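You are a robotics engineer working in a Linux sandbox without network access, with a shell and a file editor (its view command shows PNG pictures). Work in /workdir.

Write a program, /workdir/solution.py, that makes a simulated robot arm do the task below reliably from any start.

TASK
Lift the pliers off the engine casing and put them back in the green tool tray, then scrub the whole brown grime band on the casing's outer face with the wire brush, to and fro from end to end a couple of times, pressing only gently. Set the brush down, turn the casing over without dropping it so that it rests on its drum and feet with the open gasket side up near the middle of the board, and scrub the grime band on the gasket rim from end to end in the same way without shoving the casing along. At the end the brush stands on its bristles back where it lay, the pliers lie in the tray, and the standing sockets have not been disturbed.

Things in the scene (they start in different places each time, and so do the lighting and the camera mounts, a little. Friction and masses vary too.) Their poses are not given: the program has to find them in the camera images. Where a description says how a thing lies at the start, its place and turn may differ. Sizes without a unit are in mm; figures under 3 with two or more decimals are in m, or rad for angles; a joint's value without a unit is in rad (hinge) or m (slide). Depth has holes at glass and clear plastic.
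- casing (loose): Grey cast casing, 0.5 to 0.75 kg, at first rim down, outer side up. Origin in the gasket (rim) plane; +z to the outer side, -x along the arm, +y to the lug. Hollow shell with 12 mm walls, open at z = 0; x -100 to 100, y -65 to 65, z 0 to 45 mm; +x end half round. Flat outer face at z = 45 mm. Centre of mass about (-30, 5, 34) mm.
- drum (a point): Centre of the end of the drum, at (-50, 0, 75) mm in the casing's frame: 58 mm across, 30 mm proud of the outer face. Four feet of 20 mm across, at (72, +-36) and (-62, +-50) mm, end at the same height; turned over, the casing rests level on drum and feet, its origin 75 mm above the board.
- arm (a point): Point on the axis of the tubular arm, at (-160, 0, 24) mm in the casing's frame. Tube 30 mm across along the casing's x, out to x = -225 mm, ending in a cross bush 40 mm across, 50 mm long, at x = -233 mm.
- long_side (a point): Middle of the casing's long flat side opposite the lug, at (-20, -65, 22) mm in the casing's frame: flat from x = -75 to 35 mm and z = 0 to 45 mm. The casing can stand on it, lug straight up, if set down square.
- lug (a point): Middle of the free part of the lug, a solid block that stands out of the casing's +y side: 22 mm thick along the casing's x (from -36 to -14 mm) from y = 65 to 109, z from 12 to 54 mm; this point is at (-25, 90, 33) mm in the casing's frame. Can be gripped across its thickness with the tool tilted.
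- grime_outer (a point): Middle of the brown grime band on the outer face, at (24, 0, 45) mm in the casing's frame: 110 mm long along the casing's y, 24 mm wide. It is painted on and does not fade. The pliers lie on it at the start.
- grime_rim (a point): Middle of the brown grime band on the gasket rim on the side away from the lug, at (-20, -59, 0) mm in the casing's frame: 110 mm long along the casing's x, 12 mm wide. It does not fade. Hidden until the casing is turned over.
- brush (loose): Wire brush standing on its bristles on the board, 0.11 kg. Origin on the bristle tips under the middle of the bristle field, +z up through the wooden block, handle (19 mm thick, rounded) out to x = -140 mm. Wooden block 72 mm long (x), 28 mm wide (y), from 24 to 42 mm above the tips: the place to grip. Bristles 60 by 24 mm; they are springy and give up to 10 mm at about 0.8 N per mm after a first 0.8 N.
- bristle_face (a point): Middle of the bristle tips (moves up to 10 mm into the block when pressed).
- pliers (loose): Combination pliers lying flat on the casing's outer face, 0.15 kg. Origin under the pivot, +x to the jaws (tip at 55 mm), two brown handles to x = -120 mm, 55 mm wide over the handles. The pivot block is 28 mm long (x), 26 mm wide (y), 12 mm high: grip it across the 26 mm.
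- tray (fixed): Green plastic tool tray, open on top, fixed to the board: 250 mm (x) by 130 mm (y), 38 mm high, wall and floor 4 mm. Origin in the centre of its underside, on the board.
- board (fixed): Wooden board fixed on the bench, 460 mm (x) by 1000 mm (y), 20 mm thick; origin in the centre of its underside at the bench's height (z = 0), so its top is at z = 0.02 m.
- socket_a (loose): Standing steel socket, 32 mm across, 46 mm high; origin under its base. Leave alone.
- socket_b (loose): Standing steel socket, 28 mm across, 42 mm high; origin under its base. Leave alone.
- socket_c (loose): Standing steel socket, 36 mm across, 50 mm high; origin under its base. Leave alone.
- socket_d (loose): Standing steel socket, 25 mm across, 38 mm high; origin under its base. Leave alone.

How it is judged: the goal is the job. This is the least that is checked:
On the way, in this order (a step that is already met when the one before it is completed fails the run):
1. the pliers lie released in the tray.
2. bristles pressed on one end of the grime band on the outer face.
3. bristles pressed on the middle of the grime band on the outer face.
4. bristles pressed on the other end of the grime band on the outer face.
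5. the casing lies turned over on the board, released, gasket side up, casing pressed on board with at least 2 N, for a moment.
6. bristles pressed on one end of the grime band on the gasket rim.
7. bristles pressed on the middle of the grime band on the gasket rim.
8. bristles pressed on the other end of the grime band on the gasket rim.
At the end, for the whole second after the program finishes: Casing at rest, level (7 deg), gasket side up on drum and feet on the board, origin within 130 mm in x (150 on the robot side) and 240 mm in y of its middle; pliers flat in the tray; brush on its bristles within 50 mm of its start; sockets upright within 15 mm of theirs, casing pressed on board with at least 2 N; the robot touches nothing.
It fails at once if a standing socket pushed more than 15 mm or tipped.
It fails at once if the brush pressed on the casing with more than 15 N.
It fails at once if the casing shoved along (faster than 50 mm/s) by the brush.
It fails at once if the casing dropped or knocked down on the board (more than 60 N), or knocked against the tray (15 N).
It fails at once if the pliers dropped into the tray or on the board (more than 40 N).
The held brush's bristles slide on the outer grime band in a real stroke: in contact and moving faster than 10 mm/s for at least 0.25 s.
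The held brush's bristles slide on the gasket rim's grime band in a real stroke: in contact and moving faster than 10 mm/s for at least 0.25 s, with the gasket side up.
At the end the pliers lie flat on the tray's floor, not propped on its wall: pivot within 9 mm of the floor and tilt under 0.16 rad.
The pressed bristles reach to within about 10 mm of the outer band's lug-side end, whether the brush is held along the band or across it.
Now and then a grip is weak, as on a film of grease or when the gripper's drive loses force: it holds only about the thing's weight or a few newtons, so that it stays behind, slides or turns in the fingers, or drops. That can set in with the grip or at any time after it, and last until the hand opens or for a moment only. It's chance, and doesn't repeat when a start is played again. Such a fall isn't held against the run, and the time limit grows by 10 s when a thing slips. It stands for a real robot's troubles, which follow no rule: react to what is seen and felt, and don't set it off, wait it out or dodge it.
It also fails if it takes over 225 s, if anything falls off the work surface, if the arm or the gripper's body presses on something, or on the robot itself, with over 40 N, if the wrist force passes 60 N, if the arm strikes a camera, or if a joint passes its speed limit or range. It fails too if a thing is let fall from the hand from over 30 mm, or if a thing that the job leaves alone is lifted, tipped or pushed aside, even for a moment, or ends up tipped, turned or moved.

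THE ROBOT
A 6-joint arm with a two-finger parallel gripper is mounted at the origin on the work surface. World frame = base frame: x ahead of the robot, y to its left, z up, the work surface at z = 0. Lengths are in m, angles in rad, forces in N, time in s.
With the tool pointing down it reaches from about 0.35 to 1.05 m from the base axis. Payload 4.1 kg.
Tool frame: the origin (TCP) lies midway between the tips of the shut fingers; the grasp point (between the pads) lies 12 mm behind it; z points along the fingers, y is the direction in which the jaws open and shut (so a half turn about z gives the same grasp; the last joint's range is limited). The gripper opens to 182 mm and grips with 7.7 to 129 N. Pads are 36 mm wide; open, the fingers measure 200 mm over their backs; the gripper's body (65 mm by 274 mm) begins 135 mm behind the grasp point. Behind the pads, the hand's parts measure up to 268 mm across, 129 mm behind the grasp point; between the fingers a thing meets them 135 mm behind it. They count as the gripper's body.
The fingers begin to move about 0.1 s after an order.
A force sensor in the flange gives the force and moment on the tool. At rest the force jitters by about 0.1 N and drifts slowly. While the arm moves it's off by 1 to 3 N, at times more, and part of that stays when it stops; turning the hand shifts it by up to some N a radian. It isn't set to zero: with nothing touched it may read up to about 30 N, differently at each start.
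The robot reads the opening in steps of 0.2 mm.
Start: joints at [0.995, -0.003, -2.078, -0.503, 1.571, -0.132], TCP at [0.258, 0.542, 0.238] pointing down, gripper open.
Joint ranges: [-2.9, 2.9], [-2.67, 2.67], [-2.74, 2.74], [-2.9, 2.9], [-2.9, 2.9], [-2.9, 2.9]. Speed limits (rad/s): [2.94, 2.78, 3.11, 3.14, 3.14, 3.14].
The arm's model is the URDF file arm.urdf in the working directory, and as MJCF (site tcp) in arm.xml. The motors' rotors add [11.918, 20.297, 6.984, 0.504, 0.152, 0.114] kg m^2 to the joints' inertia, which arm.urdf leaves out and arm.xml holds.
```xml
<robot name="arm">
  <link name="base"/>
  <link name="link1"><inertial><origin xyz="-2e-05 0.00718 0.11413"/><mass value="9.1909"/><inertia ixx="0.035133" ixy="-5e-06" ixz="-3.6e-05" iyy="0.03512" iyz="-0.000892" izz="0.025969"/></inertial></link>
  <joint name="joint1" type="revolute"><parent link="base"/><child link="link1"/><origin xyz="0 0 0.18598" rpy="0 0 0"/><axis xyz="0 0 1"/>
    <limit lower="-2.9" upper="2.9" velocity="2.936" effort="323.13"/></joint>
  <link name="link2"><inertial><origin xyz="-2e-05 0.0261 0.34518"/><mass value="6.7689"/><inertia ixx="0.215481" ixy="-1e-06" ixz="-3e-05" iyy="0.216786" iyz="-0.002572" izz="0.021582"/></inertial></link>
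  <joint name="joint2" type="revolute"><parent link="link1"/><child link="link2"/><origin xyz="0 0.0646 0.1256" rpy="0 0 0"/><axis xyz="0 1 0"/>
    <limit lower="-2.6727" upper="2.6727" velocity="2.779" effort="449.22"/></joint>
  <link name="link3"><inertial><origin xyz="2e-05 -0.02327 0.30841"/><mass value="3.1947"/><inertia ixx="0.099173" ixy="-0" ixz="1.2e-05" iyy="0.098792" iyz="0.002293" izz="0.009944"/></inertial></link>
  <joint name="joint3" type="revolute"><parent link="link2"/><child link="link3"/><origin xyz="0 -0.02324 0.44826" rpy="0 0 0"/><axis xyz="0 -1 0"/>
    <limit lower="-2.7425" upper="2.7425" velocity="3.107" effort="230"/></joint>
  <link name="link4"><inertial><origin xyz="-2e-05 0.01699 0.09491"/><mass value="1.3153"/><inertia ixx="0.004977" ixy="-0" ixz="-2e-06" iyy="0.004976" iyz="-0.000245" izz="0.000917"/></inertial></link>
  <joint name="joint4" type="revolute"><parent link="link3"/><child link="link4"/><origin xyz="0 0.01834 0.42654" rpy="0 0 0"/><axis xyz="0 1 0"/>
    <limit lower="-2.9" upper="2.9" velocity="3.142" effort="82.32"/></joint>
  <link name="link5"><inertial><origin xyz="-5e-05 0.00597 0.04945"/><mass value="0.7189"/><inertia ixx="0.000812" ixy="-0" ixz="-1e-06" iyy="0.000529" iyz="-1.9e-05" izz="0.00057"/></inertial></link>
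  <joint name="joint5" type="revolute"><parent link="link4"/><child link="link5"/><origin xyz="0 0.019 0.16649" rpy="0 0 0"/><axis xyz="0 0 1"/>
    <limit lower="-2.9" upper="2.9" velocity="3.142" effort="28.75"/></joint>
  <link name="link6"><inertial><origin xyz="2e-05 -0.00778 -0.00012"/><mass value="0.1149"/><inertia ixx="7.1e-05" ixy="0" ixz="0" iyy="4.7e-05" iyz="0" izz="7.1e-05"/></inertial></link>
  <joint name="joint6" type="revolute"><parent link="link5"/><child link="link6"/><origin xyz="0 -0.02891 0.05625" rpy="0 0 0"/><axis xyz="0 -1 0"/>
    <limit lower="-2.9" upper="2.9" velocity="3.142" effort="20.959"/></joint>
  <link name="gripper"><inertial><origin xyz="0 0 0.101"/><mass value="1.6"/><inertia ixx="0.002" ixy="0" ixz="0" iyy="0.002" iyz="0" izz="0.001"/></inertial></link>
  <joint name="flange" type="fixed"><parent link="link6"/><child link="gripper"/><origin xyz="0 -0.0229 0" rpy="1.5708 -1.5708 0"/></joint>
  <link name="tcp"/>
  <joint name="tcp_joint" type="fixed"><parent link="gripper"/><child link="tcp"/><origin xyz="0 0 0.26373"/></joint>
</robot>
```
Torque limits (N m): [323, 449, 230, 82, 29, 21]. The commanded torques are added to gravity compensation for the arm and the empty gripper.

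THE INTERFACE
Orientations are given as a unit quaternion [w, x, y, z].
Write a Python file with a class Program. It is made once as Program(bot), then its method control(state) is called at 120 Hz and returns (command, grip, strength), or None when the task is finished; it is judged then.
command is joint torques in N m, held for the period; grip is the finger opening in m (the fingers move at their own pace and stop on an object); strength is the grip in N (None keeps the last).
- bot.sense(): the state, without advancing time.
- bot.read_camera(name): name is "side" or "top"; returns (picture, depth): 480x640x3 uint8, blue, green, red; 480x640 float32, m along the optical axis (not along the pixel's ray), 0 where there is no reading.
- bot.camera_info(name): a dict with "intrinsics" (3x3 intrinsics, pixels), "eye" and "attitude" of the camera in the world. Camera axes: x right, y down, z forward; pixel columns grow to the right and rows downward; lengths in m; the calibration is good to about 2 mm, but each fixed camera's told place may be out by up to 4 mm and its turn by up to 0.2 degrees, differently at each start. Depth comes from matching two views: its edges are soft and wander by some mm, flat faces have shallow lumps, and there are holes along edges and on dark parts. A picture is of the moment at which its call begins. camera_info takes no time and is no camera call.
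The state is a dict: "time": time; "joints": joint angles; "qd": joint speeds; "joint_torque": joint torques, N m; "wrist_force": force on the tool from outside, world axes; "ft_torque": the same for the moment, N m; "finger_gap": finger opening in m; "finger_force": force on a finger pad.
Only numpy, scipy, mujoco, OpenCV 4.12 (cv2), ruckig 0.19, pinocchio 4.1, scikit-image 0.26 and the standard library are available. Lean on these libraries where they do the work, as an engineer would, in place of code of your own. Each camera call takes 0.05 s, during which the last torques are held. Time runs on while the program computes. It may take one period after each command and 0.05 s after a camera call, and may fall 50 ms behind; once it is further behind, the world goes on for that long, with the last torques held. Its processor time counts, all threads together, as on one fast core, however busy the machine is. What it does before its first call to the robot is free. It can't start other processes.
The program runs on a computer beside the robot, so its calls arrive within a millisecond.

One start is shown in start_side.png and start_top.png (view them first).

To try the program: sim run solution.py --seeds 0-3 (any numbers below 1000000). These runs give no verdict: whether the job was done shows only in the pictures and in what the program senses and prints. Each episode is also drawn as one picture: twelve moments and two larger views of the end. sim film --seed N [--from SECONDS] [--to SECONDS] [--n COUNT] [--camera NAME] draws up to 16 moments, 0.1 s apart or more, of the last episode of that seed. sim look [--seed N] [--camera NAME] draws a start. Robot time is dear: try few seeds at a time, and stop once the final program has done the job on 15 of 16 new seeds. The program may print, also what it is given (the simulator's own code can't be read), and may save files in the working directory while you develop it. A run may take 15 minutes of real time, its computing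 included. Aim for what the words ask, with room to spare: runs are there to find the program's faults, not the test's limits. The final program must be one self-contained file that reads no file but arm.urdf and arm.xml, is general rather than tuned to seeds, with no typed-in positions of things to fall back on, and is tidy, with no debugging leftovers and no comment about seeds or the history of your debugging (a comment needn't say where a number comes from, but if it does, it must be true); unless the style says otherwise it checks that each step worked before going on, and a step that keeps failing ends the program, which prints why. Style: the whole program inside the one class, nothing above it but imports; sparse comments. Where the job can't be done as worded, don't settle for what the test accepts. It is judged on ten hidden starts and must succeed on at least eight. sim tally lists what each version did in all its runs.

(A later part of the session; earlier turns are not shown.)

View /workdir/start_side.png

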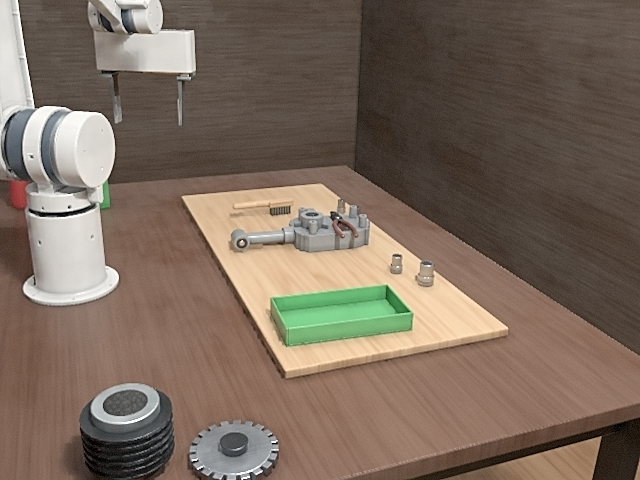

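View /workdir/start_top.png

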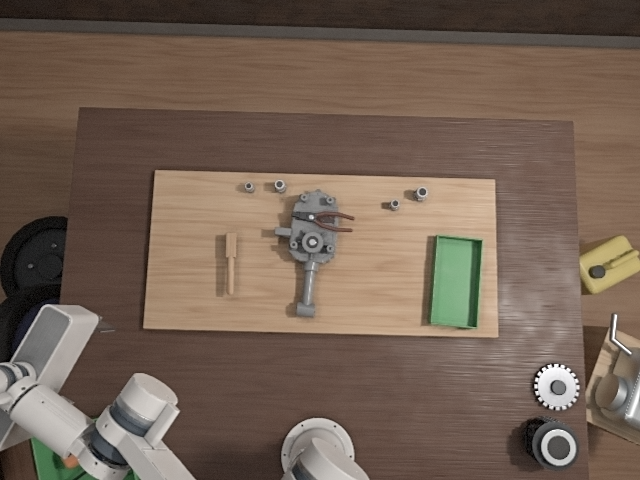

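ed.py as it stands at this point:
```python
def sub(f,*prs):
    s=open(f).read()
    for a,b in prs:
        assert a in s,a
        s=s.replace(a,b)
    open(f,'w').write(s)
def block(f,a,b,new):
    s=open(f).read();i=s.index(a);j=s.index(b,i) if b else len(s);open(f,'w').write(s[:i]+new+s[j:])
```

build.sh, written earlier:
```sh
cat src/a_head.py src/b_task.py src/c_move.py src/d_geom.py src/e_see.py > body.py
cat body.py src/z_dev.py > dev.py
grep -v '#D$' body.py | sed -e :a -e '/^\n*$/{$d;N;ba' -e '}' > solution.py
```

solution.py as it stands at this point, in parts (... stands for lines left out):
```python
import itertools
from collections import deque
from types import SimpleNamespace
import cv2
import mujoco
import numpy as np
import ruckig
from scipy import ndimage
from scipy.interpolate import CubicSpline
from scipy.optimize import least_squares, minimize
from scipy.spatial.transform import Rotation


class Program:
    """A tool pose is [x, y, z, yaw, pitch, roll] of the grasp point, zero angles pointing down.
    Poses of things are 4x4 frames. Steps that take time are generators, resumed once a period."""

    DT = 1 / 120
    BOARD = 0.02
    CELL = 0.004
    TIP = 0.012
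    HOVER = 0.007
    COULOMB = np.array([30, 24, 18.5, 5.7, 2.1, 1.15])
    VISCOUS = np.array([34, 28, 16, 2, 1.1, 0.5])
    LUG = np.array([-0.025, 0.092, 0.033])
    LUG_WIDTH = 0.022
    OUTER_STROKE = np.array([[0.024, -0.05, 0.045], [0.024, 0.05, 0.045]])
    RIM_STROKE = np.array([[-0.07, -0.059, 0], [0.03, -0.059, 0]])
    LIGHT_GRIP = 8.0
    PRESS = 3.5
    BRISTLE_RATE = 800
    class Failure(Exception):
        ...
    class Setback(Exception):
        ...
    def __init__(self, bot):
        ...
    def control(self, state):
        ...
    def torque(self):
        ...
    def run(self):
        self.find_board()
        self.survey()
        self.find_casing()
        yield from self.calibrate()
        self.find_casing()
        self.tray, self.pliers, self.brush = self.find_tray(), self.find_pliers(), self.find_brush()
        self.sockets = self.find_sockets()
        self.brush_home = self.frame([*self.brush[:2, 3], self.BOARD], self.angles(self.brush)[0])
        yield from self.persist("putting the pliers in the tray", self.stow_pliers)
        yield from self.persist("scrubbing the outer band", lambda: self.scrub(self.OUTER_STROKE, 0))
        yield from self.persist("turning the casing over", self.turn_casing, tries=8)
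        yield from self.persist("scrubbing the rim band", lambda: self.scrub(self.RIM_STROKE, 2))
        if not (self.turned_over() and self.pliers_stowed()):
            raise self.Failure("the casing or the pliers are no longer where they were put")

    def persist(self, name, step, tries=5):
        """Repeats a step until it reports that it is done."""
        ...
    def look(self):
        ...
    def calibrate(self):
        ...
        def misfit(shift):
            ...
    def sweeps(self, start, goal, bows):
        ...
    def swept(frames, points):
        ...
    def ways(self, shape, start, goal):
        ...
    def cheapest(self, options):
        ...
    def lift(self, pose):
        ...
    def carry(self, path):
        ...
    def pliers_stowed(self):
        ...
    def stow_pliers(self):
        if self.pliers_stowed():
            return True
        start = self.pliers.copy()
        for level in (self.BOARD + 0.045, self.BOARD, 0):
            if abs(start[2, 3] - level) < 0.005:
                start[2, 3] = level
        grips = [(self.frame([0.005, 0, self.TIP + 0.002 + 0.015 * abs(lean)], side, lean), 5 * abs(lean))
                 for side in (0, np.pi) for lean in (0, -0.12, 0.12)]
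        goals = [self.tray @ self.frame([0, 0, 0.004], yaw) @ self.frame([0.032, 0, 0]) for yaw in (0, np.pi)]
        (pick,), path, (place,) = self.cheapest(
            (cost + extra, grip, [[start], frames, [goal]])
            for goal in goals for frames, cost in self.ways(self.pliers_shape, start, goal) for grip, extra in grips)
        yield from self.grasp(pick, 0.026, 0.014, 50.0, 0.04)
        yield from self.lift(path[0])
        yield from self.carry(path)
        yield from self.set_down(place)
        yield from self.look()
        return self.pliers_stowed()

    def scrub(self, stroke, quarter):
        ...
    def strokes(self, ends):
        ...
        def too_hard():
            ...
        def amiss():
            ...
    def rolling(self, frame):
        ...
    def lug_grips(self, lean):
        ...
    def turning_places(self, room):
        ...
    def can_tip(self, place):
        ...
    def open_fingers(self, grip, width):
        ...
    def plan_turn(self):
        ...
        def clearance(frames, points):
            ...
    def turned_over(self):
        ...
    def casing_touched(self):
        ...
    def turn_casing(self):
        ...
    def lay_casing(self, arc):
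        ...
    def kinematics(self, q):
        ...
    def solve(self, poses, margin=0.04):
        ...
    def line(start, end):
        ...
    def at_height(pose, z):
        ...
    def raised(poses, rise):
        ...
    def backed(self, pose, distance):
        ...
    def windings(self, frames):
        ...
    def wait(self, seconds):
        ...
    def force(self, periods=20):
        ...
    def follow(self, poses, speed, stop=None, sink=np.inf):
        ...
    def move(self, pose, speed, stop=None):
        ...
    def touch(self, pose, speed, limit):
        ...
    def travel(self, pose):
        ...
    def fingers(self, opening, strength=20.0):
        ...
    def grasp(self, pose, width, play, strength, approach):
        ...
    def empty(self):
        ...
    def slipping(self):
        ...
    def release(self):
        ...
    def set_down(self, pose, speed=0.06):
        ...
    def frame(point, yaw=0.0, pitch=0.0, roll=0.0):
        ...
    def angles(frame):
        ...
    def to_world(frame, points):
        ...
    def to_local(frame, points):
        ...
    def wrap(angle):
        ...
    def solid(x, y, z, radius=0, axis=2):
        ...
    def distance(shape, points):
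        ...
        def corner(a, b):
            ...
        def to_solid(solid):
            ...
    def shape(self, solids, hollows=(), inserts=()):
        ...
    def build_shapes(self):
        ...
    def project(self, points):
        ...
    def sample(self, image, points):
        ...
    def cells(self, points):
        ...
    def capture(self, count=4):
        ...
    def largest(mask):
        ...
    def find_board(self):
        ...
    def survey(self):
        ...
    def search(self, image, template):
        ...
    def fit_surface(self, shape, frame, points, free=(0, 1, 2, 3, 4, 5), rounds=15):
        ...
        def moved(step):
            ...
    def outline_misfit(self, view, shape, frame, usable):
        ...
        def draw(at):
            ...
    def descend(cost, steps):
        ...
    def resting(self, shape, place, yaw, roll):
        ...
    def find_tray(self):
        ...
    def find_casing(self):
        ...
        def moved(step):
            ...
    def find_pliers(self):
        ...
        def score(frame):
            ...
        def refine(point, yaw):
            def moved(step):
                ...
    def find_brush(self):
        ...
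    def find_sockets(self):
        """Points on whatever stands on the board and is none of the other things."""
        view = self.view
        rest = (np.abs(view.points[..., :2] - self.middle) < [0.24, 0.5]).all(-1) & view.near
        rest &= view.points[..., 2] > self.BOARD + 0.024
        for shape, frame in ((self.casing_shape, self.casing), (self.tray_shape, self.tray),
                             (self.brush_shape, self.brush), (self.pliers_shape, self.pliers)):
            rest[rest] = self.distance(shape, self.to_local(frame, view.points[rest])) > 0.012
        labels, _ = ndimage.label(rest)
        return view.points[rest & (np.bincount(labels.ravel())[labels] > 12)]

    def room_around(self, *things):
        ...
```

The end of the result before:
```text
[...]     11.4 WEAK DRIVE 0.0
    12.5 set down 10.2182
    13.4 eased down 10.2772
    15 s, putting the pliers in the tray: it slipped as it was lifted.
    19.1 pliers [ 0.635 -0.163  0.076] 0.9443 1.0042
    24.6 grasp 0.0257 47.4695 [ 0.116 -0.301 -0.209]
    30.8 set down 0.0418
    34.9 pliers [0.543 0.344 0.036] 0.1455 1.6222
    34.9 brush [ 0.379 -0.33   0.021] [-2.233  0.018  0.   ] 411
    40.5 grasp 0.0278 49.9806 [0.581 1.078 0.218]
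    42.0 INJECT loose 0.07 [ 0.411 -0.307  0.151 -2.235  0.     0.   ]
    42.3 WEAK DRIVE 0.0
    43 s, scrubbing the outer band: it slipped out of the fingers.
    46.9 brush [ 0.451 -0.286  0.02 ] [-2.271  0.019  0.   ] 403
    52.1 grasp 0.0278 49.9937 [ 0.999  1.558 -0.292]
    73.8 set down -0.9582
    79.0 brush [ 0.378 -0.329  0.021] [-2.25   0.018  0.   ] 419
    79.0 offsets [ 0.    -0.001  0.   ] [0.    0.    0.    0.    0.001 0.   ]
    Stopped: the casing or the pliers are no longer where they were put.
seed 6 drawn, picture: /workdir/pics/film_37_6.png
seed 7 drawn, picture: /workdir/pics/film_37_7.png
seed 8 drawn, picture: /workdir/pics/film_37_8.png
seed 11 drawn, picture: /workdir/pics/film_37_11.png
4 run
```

```bash
cd /workdir; python - <<'E'
from ed import *
f='src/b_task.py'
sub(f,("""        grips = [(self.frame([0.005, 0, self.TIP + 0.002 + 0.015 * abs(lean)], side, lean), 5 * abs(lean))
""","""        beside = self.to_local(self.tray, self.to_world(start, [[0, -0.03, 0], [0, 0.03, 0]]))
        beside[:, 2] = 0.019
        aside = (np.abs(self.distance(self.tray_shape, beside)) < 0.012) @ [0.005, -0.005]
        grips = [(self.frame([0.005, aside, self.TIP + 0.002 + 0.015 * abs(lean)], side, lean), 5 * abs(lean))
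"""),("        beside = self.to_local(self.tray","        # Beside a wall of the tray, the open fingers keep away from it.\n        beside = self.to_local(self.tray"),
("""where they were put")
""","""where they were put")
        if np.sum(self.room_around()[self.cells(self.find_sockets())] > 0.008) > 10:
            raise self.Failure("a socket is no longer where it stood")
"""))
sub('src/e_see.py',("        labels, _ = ndimage.label(rest)","        rest = ndimage.binary_opening(rest)\n        labels, _ = ndimage.label(rest)"),("[labels] > 12)]","[labels] > 15)]"))
sub('src/a_head.py',('''    Poses of things are 4x4 frames. Steps that take time are generators, resumed once a period."""''','''    Poses of things are 4x4 frames; the hand's frame has z back along the fingers.
    Steps that take time are generators, resumed once a period."""'''))
E
sh build.sh; sed -n 1,330p solution.py; awk 'length>125' solution.py; grep -n "note\|#D" solution.py; sim run solution.py --seeds 100-103
```

```text
import itertools
from collections import deque
from types import SimpleNamespace

import cv2
import mujoco
import numpy as np
import ruckig
from scipy import ndimage
from scipy.interpolate import CubicSpline
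from scipy.optimize import least_squares, minimize
from scipy.spatial.transform import Rotation


class Program:
    """A tool pose is [x, y, z, yaw, pitch, roll] of the grasp point, zero angles pointing down.
    Poses of things are 4x4 frames; the hand's frame has z back along the fingers.
    Steps that take time are generators, resumed once a period."""

    DT = 1 / 120
    BOARD = 0.02
    CELL = 0.004
    TIP = 0.012
    HOVER = 0.007
    COULOMB = np.array([30, 24, 18.5, 5.7, 2.1, 1.15])
    VISCOUS = np.array([34, 28, 16, 2, 1.1, 0.5])
    LUG = np.array([-0.025, 0.092, 0.033])
    LUG_WIDTH = 0.022
    OUTER_STROKE = np.array([[0.024, -0.05, 0.045], [0.024, 0.05, 0.045]])
    RIM_STROKE = np.array([[-0.07, -0.059, 0], [0.03, -0.059, 0]])
    LIGHT_GRIP = 8.0
    PRESS = 3.5
    BRISTLE_RATE = 800

    class Failure(Exception):
        """Ends the program."""

    class Setback(Exception):
        """Ends one try at a step."""

    def __init__(self, bot):
        cv2.setNumThreads(1)
        self.bot = bot
        self.model = mujoco.MjModel.from_xml_path("arm.xml")
        self.model.opt.gravity[:] = 0
        self.model.opt.disableflags |= mujoco.mjtDisableBit.mjDSBL_CONSTRAINT
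        self.data = mujoco.MjData(self.model)
        self.build_shapes()

        info = bot.camera_info("top")
        self.lens = np.array(info["intrinsics"])
        self.eye = np.array(info["eye"], float)
        self.attitude = Rotation.from_quat(info["attitude"], scalar_first=True).as_matrix()
        v, u = np.mgrid[:480, :640]
        self.rays = np.dstack([u, v, np.ones_like(u)]) @ (self.attitude @ np.linalg.inv(self.lens)).T

        self.state = bot.sense()
        self.q = np.array(self.state["joints"])
        self.qd, self.qdd, self.integral = np.zeros((3, 6))
        point, turn, _ = self.kinematics(self.q)
        self.pose = np.r_[point, np.arctan2(turn[1, 0], turn[0, 0]), 0, 0]
        self.park = self.at_height(self.pose, self.BOARD + 0.24)
        self.opening, self.strength, self.held_gap, self.unloaded = 0.0, 20.0, 0.0, 0.0
        self.force_bias = np.zeros(6)
        self.forces = deque(maxlen=60)
        self.job = self.run()

    def control(self, state):
        self.state = state
        _, turn, _ = self.kinematics(state["joints"])
        self.bias_map = np.c_[turn, np.eye(3)]
        self.forces.append(state["wrist_force"] - self.bias_map @ self.force_bias)
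        try:
            next(self.job)
        except StopIteration:
            print(f"Done after {state['time']:.0f} s.")
            return None
        except (self.Failure, self.Setback) as reason:
            print(f"Stopped: {reason}.")
            return None
        return self.torque(), self.opening, self.strength

    def torque(self):
        """Computed torque with an integral term and friction feed-forward."""
        error, omega = self.q - self.state["joints"], 38
        moving = np.abs(self.qd).max() > 0
        self.integral = np.clip(self.integral + error * self.DT * (7 if moving else 3), -0.03, 0.03)
        self.data.qpos[:], self.data.qvel[:] = self.state["joints"], self.qd
        self.data.qacc[:] = self.qdd + omega ** 2 * (error + self.integral) + 1.6 * omega * (self.qd - self.state["qd"])
        mujoco.mj_inverse(self.model, self.data)
        return self.data.qfrc_inverse + self.COULOMB * np.tanh(self.qd / 0.001) + self.VISCOUS * self.qd

    # ---- The job ----

    def run(self):
        self.find_board()
        self.survey()
        self.find_casing()
        yield from self.calibrate()
        self.find_casing()
        self.tray, self.pliers, self.brush = self.find_tray(), self.find_pliers(), self.find_brush()
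        self.sockets = self.find_sockets()
        self.brush_home = self.frame([*self.brush[:2, 3], self.BOARD], self.angles(self.brush)[0])
        yield from self.persist("putting the pliers in the tray", self.stow_pliers)
        yield from self.persist("scrubbing the outer band", lambda: self.scrub(self.OUTER_STROKE, 0))
        yield from self.persist("turning the casing over", self.turn_casing, tries=8)
        yield from self.persist("scrubbing the rim band", lambda: self.scrub(self.RIM_STROKE, 2))
        if not (self.turned_over() and self.pliers_stowed()):
            raise self.Failure("the casing or the pliers are no longer where they were put")
        if np.sum(self.room_around()[self.cells(self.find_sockets())] > 0.008) > 10:
            raise self.Failure("a socket is no longer where it stood")

    def persist(self, name, step, tries=5):
        """Repeats a step until it reports that it is done."""
        for _ in range(tries):
            try:
                if (yield from step()):
                    return
            except self.Setback as reason:
                print(f"{self.state['time']:.0f} s, {name}: {reason}.")
                if not self.empty():
                    yield from self.set_down(self.at_height(self.pose, self.BOARD + self.TIP), 0.025)
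                elif not np.allclose(self.pose, self.park, atol=0.01):
                    yield from self.move(self.backed(self.pose, 0.04), 0.06)
                yield from self.look()
        raise self.Failure(f"{name} did not work in {tries} tries")

    def look(self):
        yield from self.travel(self.park)
        yield from self.wait(0.1)
        self.survey()
        self.find_casing()
        yield

    def calibrate(self):
        """Shows the shut fingers to the top camera in two tilted poses over bare board. That gives
        the error in the camera's place, and on the way the offsets of the force sensor."""
        bare = ndimage.distance_transform_edt(self.view.bare)
        spots = self.grid[::5, ::5].reshape(-1, 2)
        spots = spots[(np.abs(spots - self.middle - [0.03, 0]) < [0.14, 0.35]).all(1)]
        spots = np.c_[spots, np.full(len(spots), 0.155)]
        comparisons, maps, readings = [], [], []
        for yaw in (1.6, -0.7):
            axis = self.to_world(self.frame([0, 0, 0], yaw, 0.9), np.outer([-0.03, 0, 0.03, 0.065], [0, 0, 1]))
            room = self.sample(bare, spots[:, None] + axis).min(1)
            spot = spots[np.argmax(np.minimum(room, 13) - 8 * np.linalg.norm(spots[:, :2] - self.middle, axis=1))]
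            for _ in itertools.chain(self.travel(np.r_[spot, yaw, 0.9, 0]), self.wait(0.25)):
                maps.append(self.bias_map)
                readings.append(self.state["wrist_force"])
                yield
            hand = np.eye(4)
            hand[:3, 3], hand[:3, :3], _ = self.kinematics(self.state["joints"])
            tip, _, root, _ = np.rint(self.project(spot + axis)).astype(int)
            usable = (cv2.line(np.zeros(bare.shape, np.uint8), tip, root, 1, 22) > 0) & (bare > 1)
            comparisons.append((self.outline_misfit(self.capture(2), self.shut_fingers, hand, usable), hand))
        self.force_bias = np.linalg.lstsq(np.vstack(maps), np.concatenate(readings))[0]
        self.forces.clear()
        yield

        def misfit(shift):
            return sum(np.sum(compare(self.frame([*-shift, 0]) @ hand) ** 2) for compare, hand in comparisons)

        shift = self.descend(misfit, [0.004] * 2).x
        if np.linalg.norm(shift) > 0.016:
            raise self.Failure("the camera does not see the fingers where they should be")
        for positions in (self.eye[:2], self.middle, self.grid, self.view.points[..., :2]):
            positions += shift

    # ---- Pliers and brush ----

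    def sweeps(self, start, goal, bows):
        """Runs of frames from one frame to another: turning either way, straight or bowed towards the robot."""
        first, last = (np.r_[frame[:3, 3], self.angles(frame)] for frame in (start, goal))
        last[3:] = first[3:] + self.wrap(last[3:] - first[3:])
        turn = last[3] - first[3]
        for extra in (0, -2 * np.pi * np.sign(turn))[:1 + int(abs(turn) > 1.2)]:
            for bow in bows:
                values = np.linspace(first, last + [0, 0, 0, extra, 0, 0], 25)
                values[:, :2] += np.outer(np.sin(np.linspace(0, np.pi, 25)), bow)
                frames = np.tile(np.eye(4), (25, 1, 1))
                frames[:, :3, 3], frames[:, :3, :3] = values[:, :3], Rotation.from_euler("ZYX", values[:, 3:]).as_matrix()
                yield frames, 0.05 * abs(turn + extra) + 0.5 * np.linalg.norm(bow)

    @staticmethod
    def swept(frames, points):
        return points @ frames[:, :3, :3].transpose(0, 2, 1) + frames[:, None, :3, 3]

    def ways(self, shape, start, goal):
        """The runs of frames that carry a small thing aloft; passing over a socket costs most."""
        ends, room = np.array([start, goal]), self.room_around()
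        ends[:, 2, 3] += [self.BOARD + 0.095 - self.to_world(end, shape.hull)[:, 2].min() for end in ends]
        return [(frames, cost + 20 * np.maximum(0.07 - room[self.cells(self.swept(frames, shape.skin[:80]))].min(1), 0).mean())
                for frames, cost in self.sweeps(*ends, bows=[(0, 0), (-0.06, 0), (-0.12, 0), (0.06, 0)])]

    def cheapest(self, options):
        """Of options (cost, grip, legs of the thing's frames), the tool's poses for the cheapest in reach."""
        for _, grip, legs in sorted(options, key=lambda option: option[0]):
            for poses in self.windings(np.vstack(legs) @ grip):
                paths = np.split(poses, np.cumsum([len(leg) for leg in legs[:-1]]))
                if all(self.solve(path) is not None for path in sorted(paths, key=len)):
                    return paths
        raise self.Setback("no grip is within reach")

    def lift(self, pose):
        """Raises the thing just grasped, and puts it straight back if it is felt to slip."""
        pick = self.pose
        yield from self.move(pose, 0.12, lambda: self.pose[2] > pick[2] + 0.002 and self.slipping())
        if self.slipping():
            if not self.empty():
                yield from self.set_down(pick)
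            raise self.Setback("it slipped as it was lifted")

    def carry(self, path):
        if not ((yield from self.move(path[0], 0.12, self.empty)) and (yield from self.follow(path, 0.25, self.empty))):
            raise self.Setback("it slipped out of the fingers")

    def pliers_stowed(self):
        self.pliers = self.find_pliers()
        in_tray = self.to_local(self.tray, self.to_world(self.pliers, self.pliers_shape.hull))
        return (np.abs(in_tray) < [0.123, 0.063, 0.023]).all()

    def stow_pliers(self):
        if self.pliers_stowed():
            return True
        start = self.pliers.copy()
        for level in (self.BOARD + 0.045, self.BOARD, 0):
            if abs(start[2, 3] - level) < 0.005:
                start[2, 3] = level
        # Beside a wall of the tray, the open fingers keep away from it.
        beside = self.to_local(self.tray, self.to_world(start, [[0, -0.03, 0], [0, 0.03, 0]]))
        beside[:, 2] = 0.019
        aside = (np.abs(self.distance(self.tray_shape, beside)) < 0.012) @ [0.005, -0.005]
        grips = [(self.frame([0.005, aside, self.TIP + 0.002 + 0.015 * abs(lean)], side, lean), 5 * abs(lean))
                 for side in (0, np.pi) for lean in (0, -0.12, 0.12)]
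        goals = [self.tray @ self.frame([0, 0, 0.004], yaw) @ self.frame([0.032, 0, 0]) for yaw in (0, np.pi)]
        (pick,), path, (place,) = self.cheapest(
            (cost + extra, grip, [[start], frames, [goal]])
            for goal in goals for frames, cost in self.ways(self.pliers_shape, start, goal) for grip, extra in grips)
        yield from self.grasp(pick, 0.026, 0.014, 50.0, 0.04)
        yield from self.lift(path[0])
        yield from self.carry(path)
        yield from self.set_down(place)
        yield from self.look()
        return self.pliers_stowed()

    def scrub(self, stroke, quarter):
        if self.quarter != quarter or not self.level:
            raise self.Failure("the casing does not lie level with the band up")
        ends = self.to_world(self.casing, stroke)
        heading = np.arctan2(*(ends[1] - ends[0])[1::-1])
        start, shape, options = self.find_brush(), self.brush_shape, []
        for yaw in (heading, heading + np.pi):
            band = [self.frame(end, yaw) for end in ends]
            for (out, cost_out), (back, cost_back), side, lean in itertools.product(
                    self.ways(shape, start, band[0]), self.ways(shape, band[0], self.brush_home), (0, np.pi), (0, -0.25, 0.25)):
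                options.append((cost_out + cost_back + 3 * abs(lean), self.frame([-0.008, 0, 0.036], side, lean),
                                [[start], out, band, back, [self.brush_home]]))
        (pick,), out, band, back, (place,) = self.cheapest(options)
        yield from self.grasp(pick, 0.028, 0.016, 50.0, 0.03)
        yield from self.lift(out[0])
        yield from self.carry(out)
        pressed = yield from self.strokes(band)
        if self.slipping() and not self.empty():
            # A failing grip is not trusted with the way home: the brush is stood on the band for a new one.
            middle = band.mean(0)
            yield from self.move(self.at_height(middle, self.pose[2] + 0.003), 0.04, lambda: np.linalg.norm(self.force(2)) > 8)
            yield from self.set_down(self.at_height(self.pose, middle[2]), 0.025)
            raise self.Setback("the grip on the brush gave way")
        yield from self.carry(back)
        yield from self.set_down(place)
        yield from self.look()
        self.brush = self.find_brush()
        offset = np.linalg.inv(self.brush_home) @ self.brush
        if not pressed:
            raise self.Setback("the bristles did not press as they should")
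        if np.linalg.norm(offset[:3, 3]) > 0.012 or offset[2, 2] < 0.95:
            raise self.Setback("the brush moved in the fingers")
        if np.abs(self.to_world(self.casing, stroke) - ends).max() > 0.008:
            raise self.Setback("the casing moved under the brush")
        return True

    def strokes(self, ends):
        """Presses the bristles on and runs them to and fro twice; returns whether they stayed pressed.
        At a fixed height the springy bristles hold the force better than the moving sensor could."""
        if (yield from self.touch(self.raised(ends[0], 0.004), 0.04, 3)):
            return False
        yield from self.wait(0.35)
        rest = self.force(30)[2]

        def too_hard():
            return self.force(2)[2] - rest > self.PRESS + 4 or self.slipping()

        def amiss():
            return too_hard() or self.force(30)[2] - rest < self.PRESS - 2.1

        ends = self.raised(ends, -(self.PRESS - 0.8) / self.BRISTLE_RATE)
        if not (yield from self.move(ends[0], 0.012, too_hard)):
            return False
        yield from self.wait(0.3)
        for end in ends[[1, 0, 1, 0]]:
            if not (yield from self.move(end, 0.04, amiss)):
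                return False
        return True

    # ---- Casing ----

    def rolling(self, frame):
        """The casing's frames as it tips a quarter turn onward over its lower edge away from the lug."""
        edge = np.array([0, -0.065, 0.075 * self.quarter])
        return np.array([frame @ self.frame(edge, roll=angle) @ self.frame(-edge)
                         for angle in np.linspace(0, np.pi / 2, 13)])

    def lug_grips(self, lean):
        """Hand frames across the lug, leaning from the casing's present top towards the side that rises."""
        angle = self.quarter * np.pi / 2 + lean
        return [self.frame(self.LUG, side * np.pi / 2, side * angle) for side in (1, -1)]

    def turning_places(self, room):
        """Places with room to tip the casing over, as (cost, frame)."""
        shape, roll = self.casing_shape, self.quarter * np.pi / 2
        base = self.resting(shape, [0, 0], 0, roll)
        frames = self.rolling(base)[::3] if self.quarter < 2 else base[None]
        fingers = self.open_fingers(self.lug_grips(np.pi / 4)[0], self.LUG_WIDTH)
        points = self.swept(frames, np.vstack([shape.hull[::3], shape.skin[:250], fingers]))
        footprint = np.unique(np.round(points[points[..., 2] < self.BOARD + 0.06][:, :2] / 0.012), axis=0) * 0.012
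        origins = frames[[0, -1], :2, 3]
        final = np.array([0, (-0.205, -0.14, 0)[self.quarter]])
        offsets = np.mgrid[-0.11:0.091:0.02, -0.3:0.301:0.025].reshape(2, -1).T
        places = []
        for skew, half in itertools.product(np.arange(-0.75, 0.76, 0.25), (0, np.pi)):
        return [(frames, cost + 20 * np.maximum(0.07 - room[self.cells(self.swept(frames, shape.skin[:80]))].min(1), 0).mean())
                    self.ways(shape, start, band[0]), self.ways(shape, band[0], self.brush_home), (0, np.pi), (0, -0.25, 0.25)):
            yield from self.move(self.at_height(middle, self.pose[2] + 0.003), 0.04, lambda: np.linalg.norm(self.force(2)) > 8)
        return self.to_world(grip, list(itertools.product((-0.018, 0.018), (-across, across), np.arange(-0.012, 0.08, 0.015))))
                options += [(place_cost + way_cost + risk + cost, frames, tipping if tips else tipping[:1], grip, width, lift)
seed 100: stopped at 0.00 s: the program stopped with an error, or used up its computing time (0.0 s)
  peaks (forces smoothed over 0.04 s; joint_speed as a share of its limit): {'wrist_N': 0.0, 'joint_speed': 0.0}
  printed:
    Traceback (most recent call last):
      File "/workdir/solution.py", line 416
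        else:
        ^^^^
    IndentationError: expected an indented block after 'if' statement on line 415
seed 101: stopped at 0.00 s: the program stopped with an error, or used up its computing time (0.0 s)
  peaks (forces smoothed over 0.04 s; joint_speed as a share of its limit): {'wrist_N': 0.0, 'joint_speed': 0.0}
  printed:
    Traceback (most recent call last):
      File "/workdir/solution.py", line 416
        else:
        ^^^^
    IndentationError: expected an indented block after 'if' statement on line 415
seed 102: stopped at 0.00 s: the program stopped with an error, or used up its computing time (0.0 s)
  peaks (forces smoothed over 0.04 s; joint_speed as a share of its limit): {'wrist_N': 0.0, 'joint_speed': 0.0}
  printed:
    Traceback (most recent call last):
      File "/workdir/solution.py", line 416
        else:
        ^^^^
    IndentationError: expected an indented block after 'if' statement on line 415
seed 103: stopped at 0.00 s: the program stopped with an error, or used up its computing time (0.0 s)
  peaks (forces smoothed over 0.04 s; joint_speed as a share of its limit): {'wrist_N': 0.0, 'joint_speed': 0.0}
  printed:
    Traceback (most recent call last):
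      File "/workdir/solution.py", line 416
        else:
        ^^^^
    IndentationError: expected an indented block after 'if' statement on line 415
4 run
```

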